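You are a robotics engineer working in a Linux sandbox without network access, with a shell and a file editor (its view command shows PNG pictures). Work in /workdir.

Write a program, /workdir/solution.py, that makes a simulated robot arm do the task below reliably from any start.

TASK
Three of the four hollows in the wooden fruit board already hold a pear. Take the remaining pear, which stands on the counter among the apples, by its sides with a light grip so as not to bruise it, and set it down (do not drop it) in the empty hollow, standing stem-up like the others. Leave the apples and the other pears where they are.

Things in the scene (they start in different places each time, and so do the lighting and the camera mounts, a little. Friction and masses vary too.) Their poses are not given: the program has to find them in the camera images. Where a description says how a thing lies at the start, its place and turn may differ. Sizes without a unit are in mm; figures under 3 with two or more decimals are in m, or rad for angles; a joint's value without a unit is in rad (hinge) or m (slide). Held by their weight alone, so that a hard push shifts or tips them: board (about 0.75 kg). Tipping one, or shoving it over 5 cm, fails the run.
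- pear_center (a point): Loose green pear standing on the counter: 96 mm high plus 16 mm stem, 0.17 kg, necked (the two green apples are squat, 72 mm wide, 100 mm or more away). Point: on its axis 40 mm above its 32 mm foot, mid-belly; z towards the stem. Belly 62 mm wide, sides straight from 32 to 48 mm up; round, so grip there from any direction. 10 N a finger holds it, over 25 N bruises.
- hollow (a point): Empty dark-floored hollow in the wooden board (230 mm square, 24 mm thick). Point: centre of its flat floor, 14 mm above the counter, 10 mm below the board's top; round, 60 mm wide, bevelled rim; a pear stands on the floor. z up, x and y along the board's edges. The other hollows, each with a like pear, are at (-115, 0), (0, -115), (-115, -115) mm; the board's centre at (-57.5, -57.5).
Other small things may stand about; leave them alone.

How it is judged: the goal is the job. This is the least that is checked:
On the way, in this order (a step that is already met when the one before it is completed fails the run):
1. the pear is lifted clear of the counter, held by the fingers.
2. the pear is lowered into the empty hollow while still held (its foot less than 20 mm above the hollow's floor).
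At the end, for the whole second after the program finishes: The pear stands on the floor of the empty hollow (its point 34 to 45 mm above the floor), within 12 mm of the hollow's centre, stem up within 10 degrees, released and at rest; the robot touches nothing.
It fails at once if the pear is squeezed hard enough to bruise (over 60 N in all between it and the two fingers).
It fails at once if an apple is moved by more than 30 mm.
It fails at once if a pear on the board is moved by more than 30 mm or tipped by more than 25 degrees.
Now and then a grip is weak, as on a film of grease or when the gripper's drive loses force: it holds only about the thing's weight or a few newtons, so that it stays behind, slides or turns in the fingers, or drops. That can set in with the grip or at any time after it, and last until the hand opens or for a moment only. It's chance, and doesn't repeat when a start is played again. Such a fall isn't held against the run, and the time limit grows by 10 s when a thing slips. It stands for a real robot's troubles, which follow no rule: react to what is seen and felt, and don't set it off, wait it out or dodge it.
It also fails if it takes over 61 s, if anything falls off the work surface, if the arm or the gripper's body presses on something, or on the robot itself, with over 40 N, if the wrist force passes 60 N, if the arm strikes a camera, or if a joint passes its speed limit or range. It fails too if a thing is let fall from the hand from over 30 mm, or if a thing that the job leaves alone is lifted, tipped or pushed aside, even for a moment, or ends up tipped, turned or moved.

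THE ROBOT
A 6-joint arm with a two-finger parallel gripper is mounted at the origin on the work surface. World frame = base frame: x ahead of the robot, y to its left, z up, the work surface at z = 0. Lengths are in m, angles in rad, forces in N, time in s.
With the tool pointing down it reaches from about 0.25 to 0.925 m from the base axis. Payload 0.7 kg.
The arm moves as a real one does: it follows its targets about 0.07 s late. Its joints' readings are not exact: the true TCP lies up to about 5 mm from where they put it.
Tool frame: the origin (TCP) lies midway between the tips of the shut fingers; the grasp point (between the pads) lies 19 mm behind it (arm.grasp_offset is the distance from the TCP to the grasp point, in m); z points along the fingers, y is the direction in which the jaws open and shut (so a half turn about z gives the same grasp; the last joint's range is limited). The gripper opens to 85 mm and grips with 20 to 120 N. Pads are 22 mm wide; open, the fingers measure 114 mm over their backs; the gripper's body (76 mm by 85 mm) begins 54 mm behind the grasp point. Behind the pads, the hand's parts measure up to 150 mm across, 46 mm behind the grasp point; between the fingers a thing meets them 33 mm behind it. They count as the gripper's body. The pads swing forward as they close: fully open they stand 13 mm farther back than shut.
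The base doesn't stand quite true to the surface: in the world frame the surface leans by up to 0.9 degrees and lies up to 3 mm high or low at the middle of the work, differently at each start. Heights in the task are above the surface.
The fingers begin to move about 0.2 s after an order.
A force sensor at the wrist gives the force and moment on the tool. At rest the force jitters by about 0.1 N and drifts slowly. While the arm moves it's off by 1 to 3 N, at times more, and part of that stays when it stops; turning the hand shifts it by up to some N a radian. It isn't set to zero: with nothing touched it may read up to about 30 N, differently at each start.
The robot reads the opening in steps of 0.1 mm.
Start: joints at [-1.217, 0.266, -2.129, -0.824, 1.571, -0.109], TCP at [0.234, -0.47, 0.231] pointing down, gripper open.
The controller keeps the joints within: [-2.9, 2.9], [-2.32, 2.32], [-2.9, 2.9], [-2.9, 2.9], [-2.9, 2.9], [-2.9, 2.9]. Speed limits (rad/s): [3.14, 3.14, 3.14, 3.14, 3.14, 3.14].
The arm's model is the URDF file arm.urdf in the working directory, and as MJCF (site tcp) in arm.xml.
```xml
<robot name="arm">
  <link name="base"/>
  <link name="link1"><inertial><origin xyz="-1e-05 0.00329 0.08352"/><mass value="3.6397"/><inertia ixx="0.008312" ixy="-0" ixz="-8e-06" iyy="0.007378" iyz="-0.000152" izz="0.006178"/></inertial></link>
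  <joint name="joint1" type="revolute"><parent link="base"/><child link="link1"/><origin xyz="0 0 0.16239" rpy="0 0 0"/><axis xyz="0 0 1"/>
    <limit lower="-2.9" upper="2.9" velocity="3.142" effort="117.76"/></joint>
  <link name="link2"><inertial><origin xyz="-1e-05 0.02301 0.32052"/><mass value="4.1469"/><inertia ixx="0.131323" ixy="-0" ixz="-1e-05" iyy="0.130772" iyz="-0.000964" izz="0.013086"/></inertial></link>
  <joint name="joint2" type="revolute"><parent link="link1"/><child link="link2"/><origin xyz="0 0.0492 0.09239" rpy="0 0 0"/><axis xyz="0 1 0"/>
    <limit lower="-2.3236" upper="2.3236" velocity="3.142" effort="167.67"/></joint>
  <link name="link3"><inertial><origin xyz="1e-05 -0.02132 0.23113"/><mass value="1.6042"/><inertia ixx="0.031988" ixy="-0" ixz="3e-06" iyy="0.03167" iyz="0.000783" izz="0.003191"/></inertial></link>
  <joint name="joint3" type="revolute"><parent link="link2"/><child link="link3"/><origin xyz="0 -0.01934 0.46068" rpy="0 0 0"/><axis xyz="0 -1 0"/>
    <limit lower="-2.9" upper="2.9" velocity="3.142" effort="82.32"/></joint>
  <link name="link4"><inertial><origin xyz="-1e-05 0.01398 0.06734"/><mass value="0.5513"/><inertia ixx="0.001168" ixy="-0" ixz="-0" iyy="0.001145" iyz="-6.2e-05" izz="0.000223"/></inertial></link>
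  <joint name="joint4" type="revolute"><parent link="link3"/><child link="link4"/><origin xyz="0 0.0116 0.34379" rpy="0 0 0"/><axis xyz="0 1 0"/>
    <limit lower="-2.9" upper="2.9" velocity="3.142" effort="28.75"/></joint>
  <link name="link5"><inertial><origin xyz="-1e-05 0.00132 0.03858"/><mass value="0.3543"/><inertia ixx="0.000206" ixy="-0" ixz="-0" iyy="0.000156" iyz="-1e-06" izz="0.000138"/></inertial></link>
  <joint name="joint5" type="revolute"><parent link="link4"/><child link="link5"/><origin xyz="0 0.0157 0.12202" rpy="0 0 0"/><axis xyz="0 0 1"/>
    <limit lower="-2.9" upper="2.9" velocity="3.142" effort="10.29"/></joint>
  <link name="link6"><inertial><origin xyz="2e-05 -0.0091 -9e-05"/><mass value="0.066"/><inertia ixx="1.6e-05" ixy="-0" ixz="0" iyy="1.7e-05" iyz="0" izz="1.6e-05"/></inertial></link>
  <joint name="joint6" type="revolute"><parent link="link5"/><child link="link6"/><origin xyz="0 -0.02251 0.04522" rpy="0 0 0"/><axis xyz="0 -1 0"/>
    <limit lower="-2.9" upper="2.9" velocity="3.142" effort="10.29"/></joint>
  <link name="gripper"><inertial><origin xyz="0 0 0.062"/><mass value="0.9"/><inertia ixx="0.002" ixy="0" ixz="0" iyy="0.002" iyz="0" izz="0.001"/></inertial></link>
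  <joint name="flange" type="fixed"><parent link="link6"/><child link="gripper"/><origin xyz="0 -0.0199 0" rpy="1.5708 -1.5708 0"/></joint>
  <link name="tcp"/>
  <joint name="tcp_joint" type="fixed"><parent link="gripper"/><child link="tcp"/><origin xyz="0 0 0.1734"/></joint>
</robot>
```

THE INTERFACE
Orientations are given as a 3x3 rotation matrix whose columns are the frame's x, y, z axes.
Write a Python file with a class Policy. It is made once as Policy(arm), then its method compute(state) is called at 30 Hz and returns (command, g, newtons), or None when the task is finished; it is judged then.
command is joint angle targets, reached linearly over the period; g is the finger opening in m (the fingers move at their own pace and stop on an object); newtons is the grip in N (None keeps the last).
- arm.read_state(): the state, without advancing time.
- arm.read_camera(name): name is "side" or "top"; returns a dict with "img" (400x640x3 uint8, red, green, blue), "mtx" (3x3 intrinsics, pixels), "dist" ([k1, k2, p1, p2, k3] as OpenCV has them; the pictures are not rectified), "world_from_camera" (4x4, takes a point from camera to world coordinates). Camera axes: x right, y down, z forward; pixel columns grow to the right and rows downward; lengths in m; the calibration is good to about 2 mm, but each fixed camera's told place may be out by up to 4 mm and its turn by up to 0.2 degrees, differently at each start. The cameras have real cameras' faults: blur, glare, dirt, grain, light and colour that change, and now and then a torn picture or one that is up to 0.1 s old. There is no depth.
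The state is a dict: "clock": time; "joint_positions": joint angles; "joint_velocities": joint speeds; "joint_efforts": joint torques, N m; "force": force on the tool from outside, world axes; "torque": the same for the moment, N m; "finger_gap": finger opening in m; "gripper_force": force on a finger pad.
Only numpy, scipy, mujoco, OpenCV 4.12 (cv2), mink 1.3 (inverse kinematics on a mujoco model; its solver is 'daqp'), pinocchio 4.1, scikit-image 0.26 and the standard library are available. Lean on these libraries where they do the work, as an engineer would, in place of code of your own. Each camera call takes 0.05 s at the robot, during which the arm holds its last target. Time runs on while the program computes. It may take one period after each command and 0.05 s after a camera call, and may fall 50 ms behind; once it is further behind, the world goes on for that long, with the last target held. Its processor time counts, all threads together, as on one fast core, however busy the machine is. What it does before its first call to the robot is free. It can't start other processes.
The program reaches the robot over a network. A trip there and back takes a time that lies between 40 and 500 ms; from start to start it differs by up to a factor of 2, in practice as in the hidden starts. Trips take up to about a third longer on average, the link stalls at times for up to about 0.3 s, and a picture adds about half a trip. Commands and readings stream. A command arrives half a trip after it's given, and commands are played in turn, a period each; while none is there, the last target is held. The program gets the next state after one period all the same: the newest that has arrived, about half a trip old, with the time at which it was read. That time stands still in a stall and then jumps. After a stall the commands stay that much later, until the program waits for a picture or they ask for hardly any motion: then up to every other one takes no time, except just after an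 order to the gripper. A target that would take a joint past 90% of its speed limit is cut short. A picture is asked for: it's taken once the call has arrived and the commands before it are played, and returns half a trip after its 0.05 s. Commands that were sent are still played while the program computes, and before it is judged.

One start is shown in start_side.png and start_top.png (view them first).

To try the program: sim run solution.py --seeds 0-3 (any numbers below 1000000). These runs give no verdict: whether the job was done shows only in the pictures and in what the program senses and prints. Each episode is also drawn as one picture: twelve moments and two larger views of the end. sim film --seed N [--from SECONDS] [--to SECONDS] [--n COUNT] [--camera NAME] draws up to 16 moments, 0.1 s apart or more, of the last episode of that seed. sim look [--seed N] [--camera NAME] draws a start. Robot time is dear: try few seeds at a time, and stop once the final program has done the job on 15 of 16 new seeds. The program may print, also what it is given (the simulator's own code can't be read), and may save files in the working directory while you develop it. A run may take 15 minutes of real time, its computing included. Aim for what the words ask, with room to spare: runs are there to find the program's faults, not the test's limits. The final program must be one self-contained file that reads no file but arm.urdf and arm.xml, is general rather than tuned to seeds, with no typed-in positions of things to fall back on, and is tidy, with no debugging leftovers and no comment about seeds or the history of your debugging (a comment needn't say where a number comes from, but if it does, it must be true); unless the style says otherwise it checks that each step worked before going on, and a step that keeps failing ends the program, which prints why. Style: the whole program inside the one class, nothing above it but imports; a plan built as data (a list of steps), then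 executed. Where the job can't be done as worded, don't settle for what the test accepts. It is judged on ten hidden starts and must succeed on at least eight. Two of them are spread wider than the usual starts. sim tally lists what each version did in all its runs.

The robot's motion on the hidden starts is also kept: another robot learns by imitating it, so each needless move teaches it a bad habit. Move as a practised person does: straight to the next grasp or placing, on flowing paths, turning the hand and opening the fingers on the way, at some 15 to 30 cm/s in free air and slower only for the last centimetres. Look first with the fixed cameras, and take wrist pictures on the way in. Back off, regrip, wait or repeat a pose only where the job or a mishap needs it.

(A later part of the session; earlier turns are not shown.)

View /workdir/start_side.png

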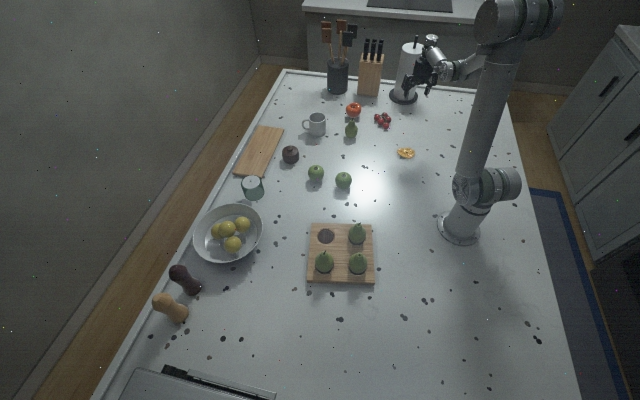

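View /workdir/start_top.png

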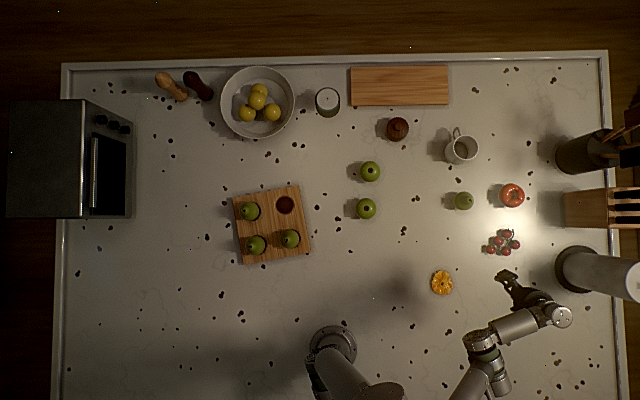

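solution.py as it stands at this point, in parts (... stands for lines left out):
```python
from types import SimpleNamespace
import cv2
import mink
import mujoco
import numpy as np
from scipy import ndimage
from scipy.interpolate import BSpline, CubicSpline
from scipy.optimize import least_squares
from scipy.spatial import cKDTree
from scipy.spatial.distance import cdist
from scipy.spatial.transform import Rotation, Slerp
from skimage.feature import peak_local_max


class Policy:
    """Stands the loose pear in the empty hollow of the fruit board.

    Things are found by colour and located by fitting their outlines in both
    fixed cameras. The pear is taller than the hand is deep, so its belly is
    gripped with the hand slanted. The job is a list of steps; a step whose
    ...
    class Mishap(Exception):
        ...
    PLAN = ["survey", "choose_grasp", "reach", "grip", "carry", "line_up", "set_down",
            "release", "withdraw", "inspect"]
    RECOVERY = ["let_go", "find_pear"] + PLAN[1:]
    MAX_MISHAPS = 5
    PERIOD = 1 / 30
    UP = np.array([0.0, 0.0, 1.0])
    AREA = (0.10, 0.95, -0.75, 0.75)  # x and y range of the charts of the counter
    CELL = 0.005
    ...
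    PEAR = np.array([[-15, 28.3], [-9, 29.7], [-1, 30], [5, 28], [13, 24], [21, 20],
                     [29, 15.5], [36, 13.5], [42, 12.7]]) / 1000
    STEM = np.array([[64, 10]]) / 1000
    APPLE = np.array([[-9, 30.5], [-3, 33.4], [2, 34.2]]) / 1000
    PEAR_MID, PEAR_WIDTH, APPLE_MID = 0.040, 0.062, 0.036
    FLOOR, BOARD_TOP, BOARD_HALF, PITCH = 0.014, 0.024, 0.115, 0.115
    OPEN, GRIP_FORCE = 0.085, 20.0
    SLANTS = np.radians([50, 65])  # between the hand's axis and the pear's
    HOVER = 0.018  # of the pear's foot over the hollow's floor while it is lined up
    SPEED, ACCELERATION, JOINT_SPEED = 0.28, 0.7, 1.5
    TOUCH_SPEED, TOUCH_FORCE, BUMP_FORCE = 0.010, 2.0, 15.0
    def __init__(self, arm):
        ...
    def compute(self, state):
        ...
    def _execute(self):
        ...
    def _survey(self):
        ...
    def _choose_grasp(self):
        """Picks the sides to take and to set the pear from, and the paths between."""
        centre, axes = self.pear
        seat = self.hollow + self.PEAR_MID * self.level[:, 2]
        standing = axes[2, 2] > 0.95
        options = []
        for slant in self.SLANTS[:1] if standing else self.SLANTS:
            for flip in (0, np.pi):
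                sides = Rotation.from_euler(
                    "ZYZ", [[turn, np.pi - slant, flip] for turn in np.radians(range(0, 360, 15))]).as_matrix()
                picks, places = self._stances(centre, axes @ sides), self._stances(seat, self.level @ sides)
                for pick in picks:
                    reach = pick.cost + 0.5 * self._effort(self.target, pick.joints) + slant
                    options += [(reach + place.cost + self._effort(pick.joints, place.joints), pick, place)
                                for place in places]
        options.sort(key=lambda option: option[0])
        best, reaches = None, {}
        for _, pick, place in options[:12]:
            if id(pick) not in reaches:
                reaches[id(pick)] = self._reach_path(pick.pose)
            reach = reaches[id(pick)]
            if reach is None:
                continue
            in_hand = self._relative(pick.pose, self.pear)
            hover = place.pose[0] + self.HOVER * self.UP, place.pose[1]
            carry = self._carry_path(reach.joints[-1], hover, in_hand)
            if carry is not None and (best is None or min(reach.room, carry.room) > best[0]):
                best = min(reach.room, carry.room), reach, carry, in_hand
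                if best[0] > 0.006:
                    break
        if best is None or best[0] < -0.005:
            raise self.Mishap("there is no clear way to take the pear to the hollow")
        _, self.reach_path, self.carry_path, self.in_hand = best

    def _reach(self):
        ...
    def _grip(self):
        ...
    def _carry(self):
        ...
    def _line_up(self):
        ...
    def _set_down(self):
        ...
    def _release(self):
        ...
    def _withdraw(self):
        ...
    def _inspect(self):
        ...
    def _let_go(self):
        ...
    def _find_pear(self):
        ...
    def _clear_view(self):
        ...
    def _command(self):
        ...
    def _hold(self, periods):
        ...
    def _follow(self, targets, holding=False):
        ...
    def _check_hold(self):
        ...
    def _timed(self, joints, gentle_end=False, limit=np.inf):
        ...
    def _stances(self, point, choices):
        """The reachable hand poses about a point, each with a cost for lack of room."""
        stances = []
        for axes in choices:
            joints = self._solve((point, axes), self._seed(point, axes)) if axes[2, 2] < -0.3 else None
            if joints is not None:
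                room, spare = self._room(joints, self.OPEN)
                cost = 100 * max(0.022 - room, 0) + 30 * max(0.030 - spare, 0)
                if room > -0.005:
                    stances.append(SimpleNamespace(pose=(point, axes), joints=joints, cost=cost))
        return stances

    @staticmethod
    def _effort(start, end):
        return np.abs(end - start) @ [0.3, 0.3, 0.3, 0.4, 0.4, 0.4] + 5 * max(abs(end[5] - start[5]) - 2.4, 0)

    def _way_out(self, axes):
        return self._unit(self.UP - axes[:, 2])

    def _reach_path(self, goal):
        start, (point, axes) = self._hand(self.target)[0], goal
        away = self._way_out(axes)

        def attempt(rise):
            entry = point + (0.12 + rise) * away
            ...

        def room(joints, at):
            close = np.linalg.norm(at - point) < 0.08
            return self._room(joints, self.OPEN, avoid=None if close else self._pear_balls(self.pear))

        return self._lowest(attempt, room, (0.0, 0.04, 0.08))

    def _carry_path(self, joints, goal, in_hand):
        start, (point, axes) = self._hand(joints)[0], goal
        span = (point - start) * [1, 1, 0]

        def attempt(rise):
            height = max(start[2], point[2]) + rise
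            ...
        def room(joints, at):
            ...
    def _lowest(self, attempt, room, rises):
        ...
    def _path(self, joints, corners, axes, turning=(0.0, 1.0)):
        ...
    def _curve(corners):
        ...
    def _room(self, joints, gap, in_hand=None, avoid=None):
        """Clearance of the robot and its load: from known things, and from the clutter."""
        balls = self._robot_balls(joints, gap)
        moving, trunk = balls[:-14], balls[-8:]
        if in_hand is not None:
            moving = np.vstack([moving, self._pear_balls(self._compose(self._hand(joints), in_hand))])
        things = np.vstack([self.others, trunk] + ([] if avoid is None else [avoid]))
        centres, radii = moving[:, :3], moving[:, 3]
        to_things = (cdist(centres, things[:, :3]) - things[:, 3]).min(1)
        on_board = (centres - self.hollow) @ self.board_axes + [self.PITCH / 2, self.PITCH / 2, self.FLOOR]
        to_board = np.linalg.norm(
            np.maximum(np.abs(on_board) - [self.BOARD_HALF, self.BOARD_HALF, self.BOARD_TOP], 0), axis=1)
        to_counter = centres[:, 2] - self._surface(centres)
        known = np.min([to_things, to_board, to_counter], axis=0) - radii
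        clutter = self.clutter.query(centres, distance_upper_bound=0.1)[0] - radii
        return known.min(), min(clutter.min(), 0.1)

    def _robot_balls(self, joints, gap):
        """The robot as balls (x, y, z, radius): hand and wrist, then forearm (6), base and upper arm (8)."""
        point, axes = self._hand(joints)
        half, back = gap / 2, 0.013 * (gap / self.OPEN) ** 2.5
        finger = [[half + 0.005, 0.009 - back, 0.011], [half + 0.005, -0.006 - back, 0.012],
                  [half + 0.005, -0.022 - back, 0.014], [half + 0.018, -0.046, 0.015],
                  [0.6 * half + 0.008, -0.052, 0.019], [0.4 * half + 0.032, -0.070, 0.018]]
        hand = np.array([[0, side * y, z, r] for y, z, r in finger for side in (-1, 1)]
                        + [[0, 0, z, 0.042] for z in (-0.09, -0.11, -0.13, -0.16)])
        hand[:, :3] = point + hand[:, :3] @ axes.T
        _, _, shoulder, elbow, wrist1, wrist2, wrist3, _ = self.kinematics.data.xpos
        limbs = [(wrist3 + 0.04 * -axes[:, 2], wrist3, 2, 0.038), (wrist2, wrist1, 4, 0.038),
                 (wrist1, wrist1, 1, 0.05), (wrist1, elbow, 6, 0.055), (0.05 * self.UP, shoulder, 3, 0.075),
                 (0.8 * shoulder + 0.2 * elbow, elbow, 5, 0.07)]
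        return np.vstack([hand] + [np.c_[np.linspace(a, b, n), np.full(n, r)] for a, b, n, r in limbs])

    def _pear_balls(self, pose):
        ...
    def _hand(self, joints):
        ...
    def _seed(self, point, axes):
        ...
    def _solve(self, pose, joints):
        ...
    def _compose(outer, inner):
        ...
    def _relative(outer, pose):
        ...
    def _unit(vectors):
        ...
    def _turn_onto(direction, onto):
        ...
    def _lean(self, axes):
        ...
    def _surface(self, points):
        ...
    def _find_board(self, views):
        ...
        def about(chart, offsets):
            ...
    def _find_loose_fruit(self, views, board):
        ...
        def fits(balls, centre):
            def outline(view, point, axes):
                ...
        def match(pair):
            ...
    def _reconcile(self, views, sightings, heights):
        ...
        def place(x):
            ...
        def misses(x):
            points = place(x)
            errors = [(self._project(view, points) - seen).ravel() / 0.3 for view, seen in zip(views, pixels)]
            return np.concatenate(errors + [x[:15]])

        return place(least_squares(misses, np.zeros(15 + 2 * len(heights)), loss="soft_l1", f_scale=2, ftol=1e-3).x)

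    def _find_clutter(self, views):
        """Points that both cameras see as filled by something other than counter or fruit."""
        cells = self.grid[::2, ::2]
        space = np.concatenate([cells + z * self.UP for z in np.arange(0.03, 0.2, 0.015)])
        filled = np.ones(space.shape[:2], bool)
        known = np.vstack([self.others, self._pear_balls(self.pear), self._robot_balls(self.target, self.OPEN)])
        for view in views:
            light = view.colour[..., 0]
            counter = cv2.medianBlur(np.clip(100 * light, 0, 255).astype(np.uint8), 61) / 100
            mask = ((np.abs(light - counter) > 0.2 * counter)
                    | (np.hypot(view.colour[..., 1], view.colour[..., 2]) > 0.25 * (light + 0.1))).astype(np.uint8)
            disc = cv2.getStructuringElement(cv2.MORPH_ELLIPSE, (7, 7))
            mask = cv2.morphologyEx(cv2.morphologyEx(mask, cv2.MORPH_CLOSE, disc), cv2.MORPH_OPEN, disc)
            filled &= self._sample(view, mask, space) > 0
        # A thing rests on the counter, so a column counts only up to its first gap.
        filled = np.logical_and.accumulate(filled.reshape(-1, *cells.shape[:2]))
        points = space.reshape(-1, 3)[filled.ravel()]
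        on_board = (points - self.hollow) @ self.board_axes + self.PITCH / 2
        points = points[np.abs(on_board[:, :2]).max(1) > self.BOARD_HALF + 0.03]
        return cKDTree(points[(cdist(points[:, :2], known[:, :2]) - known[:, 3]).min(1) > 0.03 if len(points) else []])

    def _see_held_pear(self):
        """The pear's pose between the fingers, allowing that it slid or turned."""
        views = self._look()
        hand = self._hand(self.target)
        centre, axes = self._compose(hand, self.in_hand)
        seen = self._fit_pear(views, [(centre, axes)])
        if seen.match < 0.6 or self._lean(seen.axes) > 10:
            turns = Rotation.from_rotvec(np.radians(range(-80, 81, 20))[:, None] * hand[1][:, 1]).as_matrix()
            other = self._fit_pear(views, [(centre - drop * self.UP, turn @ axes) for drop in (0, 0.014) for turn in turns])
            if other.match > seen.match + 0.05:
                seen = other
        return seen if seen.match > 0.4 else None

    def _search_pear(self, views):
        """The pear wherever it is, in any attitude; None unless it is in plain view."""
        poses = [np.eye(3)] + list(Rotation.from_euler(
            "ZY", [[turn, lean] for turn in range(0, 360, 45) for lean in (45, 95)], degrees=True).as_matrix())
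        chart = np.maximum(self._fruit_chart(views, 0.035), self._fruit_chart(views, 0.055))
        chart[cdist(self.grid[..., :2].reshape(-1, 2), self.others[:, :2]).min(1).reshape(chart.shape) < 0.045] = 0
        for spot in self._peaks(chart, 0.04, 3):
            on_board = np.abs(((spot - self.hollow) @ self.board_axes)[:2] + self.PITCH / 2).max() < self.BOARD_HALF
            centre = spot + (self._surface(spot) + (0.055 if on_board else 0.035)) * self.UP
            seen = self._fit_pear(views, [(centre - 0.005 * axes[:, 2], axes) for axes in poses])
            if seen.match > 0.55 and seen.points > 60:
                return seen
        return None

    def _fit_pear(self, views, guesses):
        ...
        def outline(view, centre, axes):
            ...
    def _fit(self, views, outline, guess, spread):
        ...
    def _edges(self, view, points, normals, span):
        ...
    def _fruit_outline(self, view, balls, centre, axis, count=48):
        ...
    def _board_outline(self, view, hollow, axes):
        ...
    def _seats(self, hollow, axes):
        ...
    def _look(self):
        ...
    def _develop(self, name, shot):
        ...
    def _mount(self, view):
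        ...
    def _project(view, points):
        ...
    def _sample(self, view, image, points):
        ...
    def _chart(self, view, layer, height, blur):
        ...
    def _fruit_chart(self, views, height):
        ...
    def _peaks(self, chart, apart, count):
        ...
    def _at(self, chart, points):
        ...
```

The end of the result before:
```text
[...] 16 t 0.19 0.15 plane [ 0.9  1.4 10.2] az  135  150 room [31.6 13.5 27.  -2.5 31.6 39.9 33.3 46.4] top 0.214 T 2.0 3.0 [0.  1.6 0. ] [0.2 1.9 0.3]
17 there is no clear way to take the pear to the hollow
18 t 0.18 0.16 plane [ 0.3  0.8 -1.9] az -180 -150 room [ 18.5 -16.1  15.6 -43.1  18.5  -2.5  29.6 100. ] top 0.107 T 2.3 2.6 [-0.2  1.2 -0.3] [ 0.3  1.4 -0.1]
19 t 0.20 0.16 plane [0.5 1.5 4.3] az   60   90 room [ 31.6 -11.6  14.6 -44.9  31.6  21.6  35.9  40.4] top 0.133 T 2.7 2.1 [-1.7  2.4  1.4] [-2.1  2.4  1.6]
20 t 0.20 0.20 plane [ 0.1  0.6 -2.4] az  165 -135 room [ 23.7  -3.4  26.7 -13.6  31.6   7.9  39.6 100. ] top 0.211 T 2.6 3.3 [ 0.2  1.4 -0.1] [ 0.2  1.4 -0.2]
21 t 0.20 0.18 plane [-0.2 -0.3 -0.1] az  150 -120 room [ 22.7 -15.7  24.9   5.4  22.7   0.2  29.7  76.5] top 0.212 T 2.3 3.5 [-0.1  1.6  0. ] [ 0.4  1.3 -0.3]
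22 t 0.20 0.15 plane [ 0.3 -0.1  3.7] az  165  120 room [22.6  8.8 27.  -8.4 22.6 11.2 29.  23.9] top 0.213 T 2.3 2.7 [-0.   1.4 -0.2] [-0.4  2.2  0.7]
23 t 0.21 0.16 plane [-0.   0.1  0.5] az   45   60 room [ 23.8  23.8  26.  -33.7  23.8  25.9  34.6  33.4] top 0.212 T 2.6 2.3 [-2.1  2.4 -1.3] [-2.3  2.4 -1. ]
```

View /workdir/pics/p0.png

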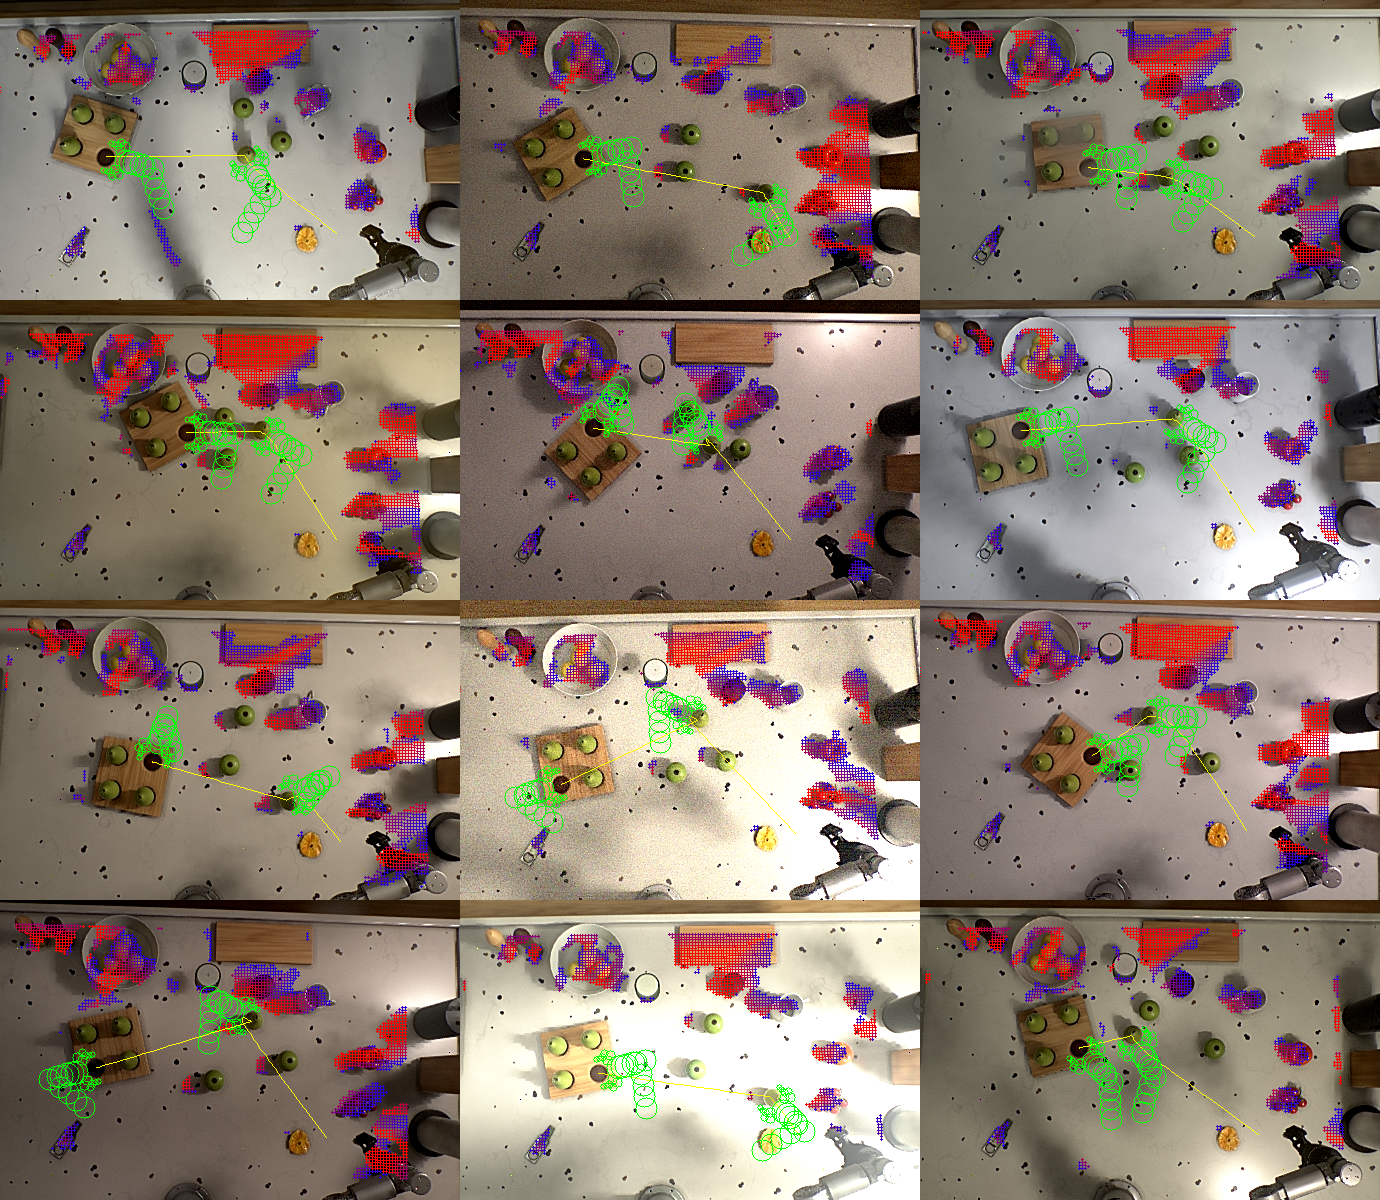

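```bash
cd /workdir; python - <<'E'
s=open('solution.py').read()
a=s.index("    def _find_clutter");b=s.index("    def _see_held_pear")
s=s[:a]+'''    def _find_clutter(self, views):
        """Points that both cameras see as filled by something other than counter or fruit."""
        cells = self.grid[::2, ::2]
        space = np.concatenate([cells + z * self.UP for z in np.arange(0.04, 0.2, 0.015)])
        disc = cv2.getStructuringElement(cv2.MORPH_ELLIPSE, (7, 7))
        filled, tinted = True, []
        for view in views:
            light = view.colour[..., 0]
            counter = cv2.medianBlur(np.clip(100 * light, 0, 255).astype(np.uint8), 61) / 100
            tint = np.hypot(view.colour[..., 1], view.colour[..., 2]) / (light + 0.1)
            mask = ((np.abs(light - counter) > 0.2 * counter) | (tint > 0.2)).astype(np.uint8)
            mask = remove_small_holes(cv2.morphologyEx(mask, cv2.MORPH_CLOSE, disc) > 0, 700)
            filled &= self._sample(view, cv2.morphologyEx(mask.astype(np.uint8), cv2.MORPH_OPEN, disc), space) > 0
            tinted.append(self._sample(view, cv2.blur(tint, (3, 3)), space))
        # Grey in one view and coloured in the other is a shadow in line with a thing.
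        filled &= (np.min(tinted, axis=0) > 0.12) | (np.max(tinted, axis=0) < 0.3)
        # A thing rests on the counter, so a column counts only up to its first gap.
        filled = np.logical_and.accumulate(filled.reshape(-1, *cells.shape[:2]))
        points = space.reshape(-1, 3)[filled.ravel()]
        known = np.vstack([self.others, self._pear_balls(self.pear), self._robot_balls(self.target, self.OPEN)[:16]])
        apart = (cdist(points[:, :2], known[:, :2]) - known[:, 3]).min(1) > 0.03
        return cKDTree(points[apart & (self._off_board(points * [1, 1, 0]) > 0.03)])

'''+s[b:]
s=s.replace("from skimage.feature import peak_local_max\n","from skimage.feature import peak_local_max\nfrom skimage.morphology import remove_small_holes\n")
a=s.index("        on_board = (centres");b=s.index("        to_counter")
s=s[:a]+s[b:]
s=s.replace("[to_things, to_board, to_counter]","[to_things, self._off_board(centres), to_counter]")
s=s.replace("    def _robot_balls",'''    def _off_board(self, points):
        local = (points - self.hollow) @ self.board_axes + [self.PITCH / 2, self.PITCH / 2, self.FLOOR]
        outside = np.maximum(np.abs(local) - [self.BOARD_HALF, self.BOARD_HALF, self.BOARD_TOP], 0)
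        return np.linalg.norm(outside, axis=-1)

    def _robot_balls''')
s=s.replace('''            on_board = np.abs(((spot - self.hollow) @ self.board_axes)[:2] + self.PITCH / 2).max() < self.BOARD_HALF
            centre = spot + (self._surface(spot) + (0.055 if on_board else 0.035)) * self.UP
''','''            centre = spot + (self._surface(spot) + (0.035 if self._off_board(spot) else 0.055)) * self.UP
''')
s=s.replace('''                cost = 100 * max(0.022 - room, 0) + 30 * max(0.030 - spare, 0)
                if room > -0.005:''','''                fold = max(abs(joints[3]) - 1.8, 0)  # of the wrist, back against the forearm
                cost = 100 * max(0.025 - room, 0) + 30 * max(0.030 - spare, 0) + 2 * fold
                if room > -0.005 and fold < 0.7:''')
open('solution.py','w').write(s)
E
cat > dev/dbg.py <<'E'
exec(open('dev/tp.py').read().split('tiles=[]')[0])
for i in map(int,sys.argv[1:]):
    d=D[i];a=A(d);P=Policy(a);P.state=d['st'];P.home=P.target=d['st']['joint_positions'];P._survey()
    for n in('_reach_path','_carry_path'):
        def w(*a,f=getattr(P,n),n=n):
            r=f(*a);print(n,None if r is None else (r.room,r.margin,r.joints[-1]));return r
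        setattr(P,n,w)
    try:P._choose_grasp()
    except Exception as e:print(e)
E
export OMP_NUM_THREADS=1; python dev/tp.py; python dev/dbg.py 3 17
```

```text
0 t 0.23 0.09 plane [ 0.6 -0.6  5.9] az -120  -75 room [ 30.9  10.9  15.6  11.9  31.6  19.3  15.4 100. ] top 0.109 T 2.6 2.5 [-0.9  0.8 -1. ] [-0.6  0.8 -1. ]
1 t 0.20 0.18 plane [-0.2  2.7 12.5] az   30  105 room [ 31.6  -7.7  27.  -16.   31.6  16.9  34.1 100. ] top 0.215 T 1.9 3.6 [-1.5  2.4  1.4] [-1.2  2.4  1.3]
2 t 0.19 0.14 plane [ 0.1 -0.1 14.2] az   60   90 room [31.6  3.1 17.6 -2.7 31.6  6.9 29.8 42.4] top 0.158 T 2.2 2.1 [-1.3  2.4  1.1] [-1.3  2.4  1.1]
3 t 0.21 0.17 plane [-0.3  3.2  0.7] az -120  -75 room [ 24.5 -12.7  26.8  13.5  31.6  -9.1  32.6  83.1] top 0.212 T 3.1 3.2 [-0.4  0.8 -0.9] [-0.5  0.8 -0.8]
4 t 0.21 0.15 plane [-0.1 -2.5  1. ] az   90  120 room [ 31.6   6.8  26.9 -22.4  31.6  21.7  28.9   3.7] top 0.212 T 2.6 2.4 [-0.3  2.2  0.7] [-0.2  2.2  0.6]
5 t 0.19 0.19 plane [ 0.  -1.1  2.8] az -120  -75 room [ 19.8 -46.3  11.4 -32.   19.8 -26.7  11.4   3.4] top 0.212 T 2.6 2.9 [-0.9  0.8 -1.1] [-0.9  0.7 -1.3]
6 t 0.20 0.11 plane [ 0.1 -0.8 12.5] az   60  105 room [ 21.6  20.2  14.6   8.5  21.6  24.2  28.7 100. ] top 0.136 T 2.6 2.8 [-1.1  2.4  1.4] [-1.1  2.5  1.4]
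7 t 0.20 0.13 plane [-0.   1.8  9.4] az  120  165 room [ 31.6  17.2  27.  -24.8  31.6  37.5  30.   84. ] top 0.213 T 1.9 3.1 [-0.2  1.7  0.1] [-0.1  1.9  0.2]
8 t 0.20 0.17 plane [-0.6 -3.8  3.6] az -120  -75 room [ 31.6 -28.9  27.   -8.8  31.6 -13.4  29.6 100. ] top 0.213 T 3.2 3.3 [-0.6  0.8 -1. ] [-0.6  0.9 -0.8]
9 t 0.21 0.16 plane [-0.3 -5.   8.4] az   90  120 room [31.6 -6.5 17.3  0.4 31.6  7.4 37.1 28.1] top 0.157 T 3.0 2.0 [-0.5  2.3  0.9] [-0.5  2.2  0.6]
10 there is no clear way to take the pear to the hollow
11 t 0.19 0.15 plane [ 0.  -0.5 -1.9] az   45  105 room [ 31.6  -9.7  26.7 -15.8  31.6  31.   28.8 100. ] top 0.212 T 1.7 3.5 [-1.   2.4  1. ] [-1.2  2.4  1.2]
12 t 0.20 0.15 plane [-0.1 -0.3  9.8] az  -75 -105 room [27.8 11.7 13.  12.  27.8 29.5 13.  59.4] top 0.108 T 3.1 1.9 [-1.9  0.7  1.3] [-0.4  0.9  2.4]
13 t 0.20 0.12 plane [0.4 0.3 2. ] az  -75  -45 room [ 30.9   8.2  21.6  11.8  31.6 -10.8  29.5 100. ] top 0.183 T 3.2 2.5 [-1.7  0.7  1.4] [-1.4  0.7  1.6]
14 t 0.21 0.09 plane [ 0.1 -4.5  4.6] az   75   90 room [31.6 18.8 15.6  1.9 31.6 22.8 28.7 76.7] top 0.108 T 3.3 1.8 [-1.1  2.4 -1.6] [-1.5  2.4 -1.6]
15 t 0.17 0.16 plane [ 0.1 -0.8 -4.7] az  -90  -60 room [15.5  2.5 16.7 10.4 15.5 -4.  15.2 56.1] top 0.156 T 2.9 2.3 [-1.6  0.7 -1.4] [-1.2  0.7 -1.6]
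16 t 0.20 0.14 plane [ 0.9  1.4 10.2] az   90  135 room [31.6 16.  27.  -6.9 31.6 45.7 28.7 47.4] top 0.214 T 1.9 3.0 [-0.3  2.1  0.5] [0.  2.1 0.5]
17 t 0.18 0.16 plane [-0.2  1.6  4.3] az -120  120 room [ 23.5 -28.   25.7 -27.3  23.5 -18.5  29.  100. ] top 0.212 T 2.4 2.8 [-1.1  0.7 -1.2] [-0.6  2.2  0.7]
18 t 0.21 0.16 plane [ 0.3  0.8 -1.9] az -165 -150 room [ 24.8 -25.8  14.6 -43.7  24.8 -10.5  29.6 100. ] top 0.132 T 2.3 2.7 [-0.3  1.1 -0.5] [ 0.3  1.4 -0.1]
19 t 0.22 0.17 plane [0.5 1.5 4.3] az   60  105 room [ 31.6 -17.2  17.1 -44.4  31.6  21.9  29.9  23.1] top 0.158 T 2.7 2.3 [-1.7  2.4  1.4] [-1.4  2.4  1.2]
20 t 0.20 0.14 plane [ 0.1  0.6 -2.4] az  165 -135 room [ 23.7   1.6  26.7   0.   31.6   5.8  39.6 100. ] top 0.211 T 2.6 3.3 [ 0.2  1.4 -0.1] [ 0.2  1.4 -0.2]
21 t 0.19 0.12 plane [-0.2 -0.3 -0.1] az  150 -120 room [22.7 10.7 21.4  3.3 22.7 -4.9 29.7 78.3] top 0.182 T 2.3 3.3 [-0.1  1.6  0. ] [ 0.4  1.3 -0.3]
22 t 0.22 0.13 plane [ 0.3 -0.1  3.7] az  180  120 room [27.3  8.  21.7  5.4 27.3  7.3 29.  74.7] top 0.183 T 2.3 2.5 [-0.1  1.2 -0.3] [-0.4  2.2  0.7]
23 t 0.20 0.13 plane [-0.   0.1  0.5] az   60  135 room [ 14.1  14.1  20.6 -34.9  14.1  33.   28.7  41.3] top 0.212 T 2.6 2.5 [-1.6  2.4  1.4] [-0.2  2.1  0.5]
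_reach_path (np.float64(0.02453779796822186), np.float64(-0.012687630957463562), array([-0. ,  1. , -1.5, -0.4,  0.8, -0.9]))
_carry_path (np.float64(0.026812733780484484), np.float64(0.013479882704477242), array([ 0.8,  0.8, -1.9, -0.5,  0.8, -0.8]))
_reach_path (np.float64(0.023519333221655104), np.float64(-0.02802096005428982), array([-0.3,  0.9, -2.1, -1.1,  0.7, -1.2]))
_carry_path (np.float64(0.025687518859434506), np.float64(-0.027270627804577594), array([-0.2,  0.7, -2.1, -0.6,  2.2,  0.7]))
/workdir/solution.py:572: FutureWarning: Parameter `area_threshold` is deprecated since version 0.26.0 and will be removed in 2.0.0 (or later). To avoid this warning, please use the parameter `max_size` instead. For more details, see the documentation of `remove_small_holes`. Note that the new threshold removes objects smaller than **or equal to** its value, while the previous parameter only removed smaller ones.
  mask = remove_small_holes(cv2.morphologyEx(mask, cv2.MORPH_CLOSE, disc) > 0, 700)
/workdir/solution.py:572: FutureWarning: Parameter `area_threshold` is deprecated since version 0.26.0 and will be removed in 2.0.0 (or later). To avoid this warning, please use the parameter `max_size` instead. For more details, see the documentation of `remove_small_holes`. Note that the new threshold removes objects smaller than **or equal to** its value, while the previous parameter only removed smaller ones.
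  mask = remove_small_holes(cv2.morphologyEx(mask, cv2.MORPH_CLOSE, disc) > 0, 700)
/workdir/solution.py:572: FutureWarning: Parameter `area_threshold` is deprecated since version 0.26.0 and will be removed in 2.0.0 (or later). To avoid this warning, please use the parameter `max_size` instead. For more details, see the documentation of `remove_small_holes`. Note that the new threshold removes objects smaller than **or equal to** its value, while the previous parameter only removed smaller ones.
  mask = remove_small_holes(cv2.morphologyEx(mask, cv2.MORPH_CLOSE, disc) > 0, 700)
/workdir/solution.py:572: FutureWarning: Parameter `area_threshold` is deprecated since version 0.26.0 and will be removed in 2.0.0 (or later). To avoid this warning, please use the parameter `max_size` instead. For more details, see the documentation of `remove_small_holes`. Note that the new threshold removes objects smaller than **or equal to** its value, while the previous parameter only removed smaller ones.
  mask = remove_small_holes(cv2.morphologyEx(mask, cv2.MORPH_CLOSE, disc) > 0, 700)
/workdir/solution.py:572: FutureWarning: Parameter `area_threshold` is deprecated since version 0.26.0 and will be removed in 2.0.0 (or later). To avoid this warning, please use the parameter `max_size` instead. For more details, see the documentation of `remove_small_holes`. Note that the new threshold removes objects smaller than **or equal to** its value, while the previous parameter only removed smaller ones.
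  mask = remove_small_holes(cv2.morphologyEx(mask, cv2.MORPH_CLOSE, disc) > 0, 700)
/workdir/solution.py:572: FutureWarning: Parameter `area_threshold` is deprecated since version 0.26.0 and will be removed in 2.0.0 (or later). To avoid this warning, please use the parameter `max_size` instead. For more details, see the documentation of `remove_small_holes`. Note that the new threshold removes objects smaller than **or equal to** its value, while the previous parameter only removed smaller ones.
  mask = remove_small_holes(cv2.morphologyEx(mask, cv2.MORPH_CLOSE, disc) > 0, 700)
/workdir/solution.py:572: FutureWarning: Parameter `area_threshold` is deprecated since version 0.26.0 and will be removed in 2.0.0 (or later). To avoid this warning, please use the parameter `max_size` instead. For more details, see the documentation of `remove_small_holes`. Note that the new threshold removes objects smaller than **or equal to** its value, while the previous parameter only removed smaller ones.
  mask = remove_small_holes(cv2.morphologyEx(mask, cv2.MORPH_CLOSE, disc) > 0, 700)
/workdir/solution.py:572: FutureWarning: Parameter `area_threshold` is deprecated since version 0.26.0 and will be removed in 2.0.0 (or later). To avoid this warning, please use the parameter `max_size` instead. For more details, see the documentation of `remove_small_holes`. Note that the new threshold removes objects smaller than **or equal to** its value, while the previous parameter only removed smaller ones.
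  mask = remove_small_holes(cv2.morphologyEx(mask, cv2.MORPH_CLOSE, disc) > 0, 700)
/workdir/solution.py:572: FutureWarning: Parameter `area_threshold` is deprecated since version 0.26.0 and will be removed in 2.0.0 (or later). To avoid this warning, please use the parameter `max_size` instead. For more details, see the documentation of `remove_small_holes`. Note that the new threshold removes objects smaller than **or equal to** its value, while the previous parameter only removed smaller ones.
  mask = remove_small_holes(cv2.morphologyEx(mask, cv2.MORPH_CLOSE, disc) > 0, 700)
/workdir/solution.py:572: FutureWarning: Parameter `area_threshold` is deprecated since version 0.26.0 and will be removed in 2.0.0 (or later). To avoid this warning, please use the parameter `max_size` instead. For more details, see the documentation of `remove_small_holes`. Note that the new threshold removes objects smaller than **or equal to** its value, while the previous parameter only removed smaller ones.
  mask = remove_small_holes(cv2.morphologyEx(mask, cv2.MORPH_CLOSE, disc) > 0, 700)
/workdir/solution.py:572: FutureWarning: Parameter `area_threshold` is deprecated since version 0.26.0 and will be removed in 2.0.0 (or later). To avoid this warning, please use the parameter `max_size` instead. For more details, see the documentation of `remove_small_holes`. Note that the new threshold removes objects smaller than **or equal to** its value, while the previous parameter only removed smaller ones.
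  mask = remove_small_holes(cv2.morphologyEx(mask, cv2.MORPH_CLOSE, disc) > 0, 700)
/workdir/solution.py:572: FutureWarning: Parameter `area_threshold` is deprecated since version 0.26.0 and will be removed in 2.0.0 (or later). To avoid this warning, please use the parameter `max_size` instead. For more details, see the documentation of `remove_small_holes`. Note that the new threshold removes objects smaller than **or equal to** its value, while the previous parameter only removed smaller ones.
  mask = remove_small_holes(cv2.morphologyEx(mask, cv2.MORPH_CLOSE, disc) > 0, 700)
/workdir/solution.py:572: FutureWarning: Parameter `area_threshold` is deprecated since version 0.26.0 and will be removed in 2.0.0 (or later). To avoid this warning, please use the parameter `max_size` instead. For more details, see the documentation of `remove_small_holes`. Note that the new threshold removes objects smaller than **or equal to** its value, while the previous parameter only removed smaller ones.
  mask = remove_small_holes(cv2.morphologyEx(mask, cv2.MORPH_CLOSE, disc) > 0, 700)
/workdir/solution.py:572: FutureWarning: Parameter `area_threshold` is deprecated since version 0.26.0 and will be removed in 2.0.0 (or later). To avoid this warning, please use the parameter `max_size` instead. For more details, see the documentation of `remove_small_holes`. Note that the new threshold removes objects smaller than **or equal to** its value, while the previous parameter only removed smaller ones.
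  mask = remove_small_holes(cv2.morphologyEx(mask, cv2.MORPH_CLOSE, disc) > 0, 700)
/workdir/solution.py:572: FutureWarning: Parameter `area_threshold` is deprecated since version 0.26.0 and will be removed in 2.0.0 (or later). To avoid this warning, please use the parameter `max_size` instead. For more details, see the documentation of `remove_small_holes`. Note that the new threshold removes objects smaller than **or equal to** its value, while the previous parameter only removed smaller ones.
  mask = remove_small_holes(cv2.morphologyEx(mask, cv2.MORPH_CLOSE, disc) > 0, 700)
/workdir/solution.py:572: FutureWarning: Parameter `area_threshold` is deprecated since version 0.26.0 and will be removed in 2.0.0 (or later). To avoid this warning, please use the parameter `max_size` instead. For more details, see the documentation of `remove_small_holes`. Note that the new threshold removes objects smaller than **or equal to** its value, while the previous parameter only removed smaller ones.
  mask = remove_small_holes(cv2.morphologyEx(mask, cv2.MORPH_CLOSE, disc) > 0, 700)
/workdir/solution.py:572: FutureWarning: Parameter `area_threshold` is deprecated since version 0.26.0 and will be removed in 2.0.0 (or later). To avoid this warning, please use the parameter `max_size` instead. For more details, see the documentation of `remove_small_holes`. Note that the new threshold removes objects smaller than **or equal to** its value, while the previous parameter only removed smaller ones.
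  mask = remove_small_holes(cv2.morphologyEx(mask, cv2.MORPH_CLOSE, disc) > 0, 700)
/workdir/solution.py:572: FutureWarning: Parameter `area_threshold` is deprecated since version 0.26.0 and will be removed in 2.0.0 (or later). To avoid this warning, please use the parameter `max_size` instead. For more details, see the documentation of `remove_small_holes`. Note that the new threshold removes objects smaller than **or equal to** its value, while the previous parameter only removed smaller ones.
  mask = remove_small_holes(cv2.morphologyEx(mask, cv2.MORPH_CLOSE, disc) > 0, 700)
/workdir/solution.py:572: FutureWarning: Parameter `area_threshold` is deprecated since version 0.26.0 and will be removed in 2.0.0 (or later). To avoid this warning, please use the parameter `max_size` instead. For more details, see the documentation of `remove_small_holes`. Note that the new threshold removes objects smaller than **or equal to** its value, while the previous parameter only removed smaller ones.
  mask = remove_small_holes(cv2.morphologyEx(mask, cv2.MORPH_CLOSE, disc) > 0, 700)
/workdir/solution.py:572: FutureWarning: Parameter `area_threshold` is deprecated since version 0.26.0 and will be removed in 2.0.0 (or later). To avoid this warning, please use the parameter `max_size` instead. For more details, see the documentation of `remove_small_holes`. Note that the new threshold removes objects smaller than **or equal to** its value, while the previous parameter only removed smaller ones.
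  mask = remove_small_holes(cv2.morphologyEx(mask, cv2.MORPH_CLOSE, disc) > 0, 700)
/workdir/solution.py:572: FutureWarning: Parameter `area_threshold` is deprecated since version 0.26.0 and will be removed in 2.0.0 (or later). To avoid this warning, please use the parameter `max_size` instead. For more details, see the documentation of `remove_small_holes`. Note that the new threshold removes objects smaller than **or equal to** its value, while the previous parameter only removed smaller ones.
  mask = remove_small_holes(cv2.morphologyEx(mask, cv2.MORPH_CLOSE, disc) > 0, 700)
/workdir/solution.py:572: FutureWarning: Parameter `area_threshold` is deprecated since version 0.26.0 and will be removed in 2.0.0 (or later). To avoid this warning, please use the parameter `max_size` instead. For more details, see the documentation of `remove_small_holes`. Note that the new threshold removes objects smaller than **or equal to** its value, while the previous parameter only removed smaller ones.
  mask = remove_small_holes(cv2.morphologyEx(mask, cv2.MORPH_CLOSE, disc) > 0, 700)
/workdir/solution.py:572: FutureWarning: Parameter `area_threshold` is deprecated since version 0.26.0 and will be removed in 2.0.0 (or later). To avoid this warning, please use the parameter `max_size` instead. For more details, see the documentation of `remove_small_holes`. Note that the new threshold removes objects smaller than **or equal to** its value, while the previous parameter only removed smaller ones.
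  mask = remove_small_holes(cv2.morphologyEx(mask, cv2.MORPH_CLOSE, disc) > 0, 700)
/workdir/solution.py:572: FutureWarning: Parameter `area_threshold` is deprecated since version 0.26.0 and will be removed in 2.0.0 (or later). To avoid this warning, please use the parameter `max_size` instead. For more details, see the documentation of `remove_small_holes`. Note that the new threshold removes objects smaller than **or equal to** its value, while the previous parameter only removed smaller ones.
  mask = remove_small_holes(cv2.morphologyEx(mask, cv2.MORPH_CLOSE, disc) > 0, 700)
/workdir/solution.py:572: FutureWarning: Parameter `area_threshold` is deprecated since version 0.26.0 and will be removed in 2.0.0 (or later). To avoid this warning, please use the parameter `max_size` instead. For more details, see the documentation of `remove_small_holes`. Note that the new threshold removes objects smaller than **or equal to** its value, while the previous parameter only removed smaller ones.
  mask = remove_small_holes(cv2.morphologyEx(mask, cv2.MORPH_CLOSE, disc) > 0, 700)
/workdir/solution.py:572: FutureWarning: Parameter `area_threshold` is deprecated since version 0.26.0 and will be removed in 2.0.0 (or later). To avoid this warning, please use the parameter `max_size` instead. For more details, see the documentation of `remove_small_holes`. Note that the new threshold removes objects smaller than **or equal to** its value, while the previous parameter only removed smaller ones.
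< truncated lines 52-53 >
...2.0.0 (or later). To avoid this warning, please use the parameter `max_size` instead. For more details, see the documentation of `remove_small_holes`. Note that the new threshold removes objects smaller than **or equal to** its value, while the previous parameter only removed smaller ones.
  mask = remove_small_holes(cv2.morphologyEx(mask, cv2.MORPH_CLOSE, disc) > 0, 700)
/workdir/solution.py:572: FutureWarning: Parameter `area_threshold` is deprecated since version 0.26.0 and will be removed in 2.0.0 (or later). To avoid this warning, please use the parameter `max_size` instead. For more details, see the documentation of `remove_small_holes`. Note that the new threshold removes objects smaller than **or equal to** its value, while the previous parameter only removed smaller ones.
  mask = remove_small_holes(cv2.morphologyEx(mask, cv2.MORPH_CLOSE, disc) > 0, 700)
/workdir/solution.py:572: FutureWarning: Parameter `area_threshold` is deprecated since version 0.26.0 and will be removed in 2.0.0 (or later). To avoid this warning, please use the parameter `max_size` instead. For more details, see the documentation of `remove_small_holes`. Note that the new threshold removes objects smaller than **or equal to** its value, while the previous parameter only removed smaller ones.
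  mask = remove_small_holes(cv2.morphologyEx(mask, cv2.MORPH_CLOSE, disc) > 0, 700)
/workdir/solution.py:572: FutureWarning: Parameter `area_threshold` is deprecated since version 0.26.0 and will be removed in 2.0.0 (or later). To avoid this warning, please use the parameter `max_size` instead. For more details, see the documentation of `remove_small_holes`. Note that the new threshold removes objects smaller than **or equal to** its value, while the previous parameter only removed smaller ones.
  mask = remove_small_holes(cv2.morphologyEx(mask, cv2.MORPH_CLOSE, disc) > 0, 700)
/workdir/solution.py:572: FutureWarning: Parameter `area_threshold` is deprecated since version 0.26.0 and will be removed in 2.0.0 (or later). To avoid this warning, please use the parameter `max_size` instead. For more details, see the documentation of `remove_small_holes`. Note that the new threshold removes objects smaller than **or equal to** its value, while the previous parameter only removed smaller ones.
  mask = remove_small_holes(cv2.morphologyEx(mask, cv2.MORPH_CLOSE, disc) > 0, 700)
/workdir/solution.py:572: FutureWarning: Parameter `area_threshold` is deprecated since version 0.26.0 and will be removed in 2.0.0 (or later). To avoid this warning, please use the parameter `max_size` instead. For more details, see the documentation of `remove_small_holes`. Note that the new threshold removes objects smaller than **or equal to** its value, while the previous parameter only removed smaller ones.
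  mask = remove_small_holes(cv2.morphologyEx(mask, cv2.MORPH_CLOSE, disc) > 0, 700)
/workdir/solution.py:572: FutureWarning: Parameter `area_threshold` is deprecated since version 0.26.0 and will be removed in 2.0.0 (or later). To avoid this warning, please use the parameter `max_size` instead. For more details, see the documentation of `remove_small_holes`. Note that the new threshold removes objects smaller than **or equal to** its value, while the previous parameter only removed smaller ones.
  mask = remove_small_holes(cv2.morphologyEx(mask, cv2.MORPH_CLOSE, disc) > 0, 700)
/workdir/solution.py:572: FutureWarning: Parameter `area_threshold` is deprecated since version 0.26.0 and will be removed in 2.0.0 (or later). To avoid this warning, please use the parameter `max_size` instead. For more details, see the documentation of `remove_small_holes`. Note that the new threshold removes objects smaller than **or equal to** its value, while the previous parameter only removed smaller ones.
  mask = remove_small_holes(cv2.morphologyEx(mask, cv2.MORPH_CLOSE, disc) > 0, 700)
/workdir/solution.py:572: FutureWarning: Parameter `area_threshold` is deprecated since version 0.26.0 and will be removed in 2.0.0 (or later). To avoid this warning, please use the parameter `max_size` instead. For more details, see the documentation of `remove_small_holes`. Note that the new threshold removes objects smaller than **or equal to** its value, while the previous parameter only removed smaller ones.
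  mask = remove_small_holes(cv2.morphologyEx(mask, cv2.MORPH_CLOSE, disc) > 0, 700)
/workdir/solution.py:572: FutureWarning: Parameter `area_threshold` is deprecated since version 0.26.0 and will be removed in 2.0.0 (or later). To avoid this warning, please use the parameter `max_size` instead. For more details, see the documentation of `remove_small_holes`. Note that the new threshold removes objects smaller than **or equal to** its value, while the previous parameter only removed smaller ones.
  mask = remove_small_holes(cv2.morphologyEx(mask, cv2.MORPH_CLOSE, disc) > 0, 700)
/workdir/solution.py:572: FutureWarning: Parameter `area_threshold` is deprecated since version 0.26.0 and will be removed in 2.0.0 (or later). To avoid this warning, please use the parameter `max_size` instead. For more details, see the documentation of `remove_small_holes`. Note that the new threshold removes objects smaller than **or equal to** its value, while the previous parameter only removed smaller ones.
  mask = remove_small_holes(cv2.morphologyEx(mask, cv2.MORPH_CLOSE, disc) > 0, 700)
/workdir/solution.py:572: FutureWarning: Parameter `area_threshold` is deprecated since version 0.26.0 and will be removed in 2.0.0 (or later). To avoid this warning, please use the parameter `max_size` instead. For more details, see the documentation of `remove_small_holes`. Note that the new threshold removes objects smaller than **or equal to** its value, while the previous parameter only removed smaller ones.
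  mask = remove_small_holes(cv2.morphologyEx(mask, cv2.MORPH_CLOSE, disc) > 0, 700)
/workdir/solution.py:572: FutureWarning: Parameter `area_threshold` is deprecated since version 0.26.0 and will be removed in 2.0.0 (or later). To avoid this warning, please use the parameter `max_size` instead. For more details, see the documentation of `remove_small_holes`. Note that the new threshold removes objects smaller than **or equal to** its value, while the previous parameter only removed smaller ones.
  mask = remove_small_holes(cv2.morphologyEx(mask, cv2.MORPH_CLOSE, disc) > 0, 700)
/workdir/solution.py:572: FutureWarning: Parameter `area_threshold` is deprecated since version 0.26.0 and will be removed in 2.0.0 (or later). To avoid this warning, please use the parameter `max_size` instead. For more details, see the documentation of `remove_small_holes`. Note that the new threshold removes objects smaller than **or equal to** its value, while the previous parameter only removed smaller ones.
  mask = remove_small_holes(cv2.morphologyEx(mask, cv2.MORPH_CLOSE, disc) > 0, 700)
/workdir/solution.py:572: FutureWarning: Parameter `area_threshold` is deprecated since version 0.26.0 and will be removed in 2.0.0 (or later). To avoid this warning, please use the parameter `max_size` instead. For more details, see the documentation of `remove_small_holes`. Note that the new threshold removes objects smaller than **or equal to** its value, while the previous parameter only removed smaller ones.
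  mask = remove_small_holes(cv2.morphologyEx(mask, cv2.MORPH_CLOSE, disc) > 0, 700)
/workdir/solution.py:572: FutureWarning: Parameter `area_threshold` is deprecated since version 0.26.0 and will be removed in 2.0.0 (or later). To avoid this warning, please use the parameter `max_size` instead. For more details, see the documentation of `remove_small_holes`. Note that the new threshold removes objects smaller than **or equal to** its value, while the previous parameter only removed smaller ones.
  mask = remove_small_holes(cv2.morphologyEx(mask, cv2.MORPH_CLOSE, disc) > 0, 700)
/workdir/solution.py:572: FutureWarning: Parameter `area_threshold` is deprecated since version 0.26.0 and will be removed in 2.0.0 (or later). To avoid this warning, please use the parameter `max_size` instead. For more details, see the documentation of `remove_small_holes`. Note that the new threshold removes objects smaller than **or equal to** its value, while the previous parameter only removed smaller ones.
  mask = remove_small_holes(cv2.morphologyEx(mask, cv2.MORPH_CLOSE, disc) > 0, 700)
/workdir/solution.py:572: FutureWarning: Parameter `area_threshold` is deprecated since version 0.26.0 and will be removed in 2.0.0 (or later). To avoid this warning, please use the parameter `max_size` instead. For more details, see the documentation of `remove_small_holes`. Note that the new threshold removes objects smaller than **or equal to** its value, while the previous parameter only removed smaller ones.
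  mask = remove_small_holes(cv2.morphologyEx(mask, cv2.MORPH_CLOSE, disc) > 0, 700)
/workdir/solution.py:572: FutureWarning: Parameter `area_threshold` is deprecated since version 0.26.0 and will be removed in 2.0.0 (or later). To avoid this warning, please use the parameter `max_size` instead. For more details, see the documentation of `remove_small_holes`. Note that the new threshold removes objects smaller than **or equal to** its value, while the previous parameter only removed smaller ones.
  mask = remove_small_holes(cv2.morphologyEx(mask, cv2.MORPH_CLOSE, disc) > 0, 700)
/workdir/solution.py:572: FutureWarning: Parameter `area_threshold` is deprecated since version 0.26.0 and will be removed in 2.0.0 (or later). To avoid this warning, please use the parameter `max_size` instead. For more details, see the documentation of `remove_small_holes`. Note that the new threshold removes objects smaller than **or equal to** its value, while the previous parameter only removed smaller ones.
  mask = remove_small_holes(cv2.morphologyEx(mask, cv2.MORPH_CLOSE, disc) > 0, 700)
/workdir/solution.py:572: FutureWarning: Parameter `area_threshold` is deprecated since version 0.26.0 and will be removed in 2.0.0 (or later). To avoid this warning, please use the parameter `max_size` instead. For more details, see the documentation of `remove_small_holes`. Note that the new threshold removes objects smaller than **or equal to** its value, while the previous parameter only removed smaller ones.
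  mask = remove_small_holes(cv2.morphologyEx(mask, cv2.MORPH_CLOSE, disc) > 0, 700)
/workdir/solution.py:572: FutureWarning: Parameter `area_threshold` is deprecated since version 0.26.0 and will be removed in 2.0.0 (or later). To avoid this warning, please use the parameter `max_size` instead. For more details, see the documentation of `remove_small_holes`. Note that the new threshold removes objects smaller than **or equal to** its value, while the previous parameter only removed smaller ones.
  mask = remove_small_holes(cv2.morphologyEx(mask, cv2.MORPH_CLOSE, disc) > 0, 700)
/workdir/solution.py:572: FutureWarning: Parameter `area_threshold` is deprecated since version 0.26.0 and will be removed in 2.0.0 (or later). To avoid this warning, please use the parameter `max_size` instead. For more details, see the documentation of `remove_small_holes`. Note that the new threshold removes objects smaller than **or equal to** its value, while the previous parameter only removed smaller ones.
  mask = remove_small_holes(cv2.morphologyEx(mask, cv2.MORPH_CLOSE, disc) > 0, 700)
/workdir/solution.py:572: FutureWarning: Parameter `area_threshold` is deprecated since version 0.26.0 and will be removed in 2.0.0 (or later). To avoid this warning, please use the parameter `max_size` instead. For more details, see the documentation of `remove_small_holes`. Note that the new threshold removes objects smaller than **or equal to** its value, while the previous parameter only removed smaller ones.
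  mask = remove_small_holes(cv2.morphologyEx(mask, cv2.MORPH_CLOSE, disc) > 0, 700)
/workdir/solution.py:572: FutureWarning: Parameter `area_threshold` is deprecated since version 0.26.0 and will be removed in 2.0.0 (or later). To avoid this warning, please use the parameter `max_size` instead. For more details, see the documentation of `remove_small_holes`. Note that the new threshold removes objects smaller than **or equal to** its value, while the previous parameter only removed smaller ones.
  mask = remove_small_holes(cv2.morphologyEx(mask, cv2.MORPH_CLOSE, disc) > 0, 700)
/workdir/solution.py:572: FutureWarning: Parameter `area_threshold` is deprecated since version 0.26.0 and will be removed in 2.0.0 (or later). To avoid this warning, please use the parameter `max_size` instead. For more details, see the documentation of `remove_small_holes`. Note that the new threshold removes objects smaller than **or equal to** its value, while the previous parameter only removed smaller ones.
  mask = remove_small_holes(cv2.morphologyEx(mask, cv2.MORPH_CLOSE, disc) > 0, 700)
```

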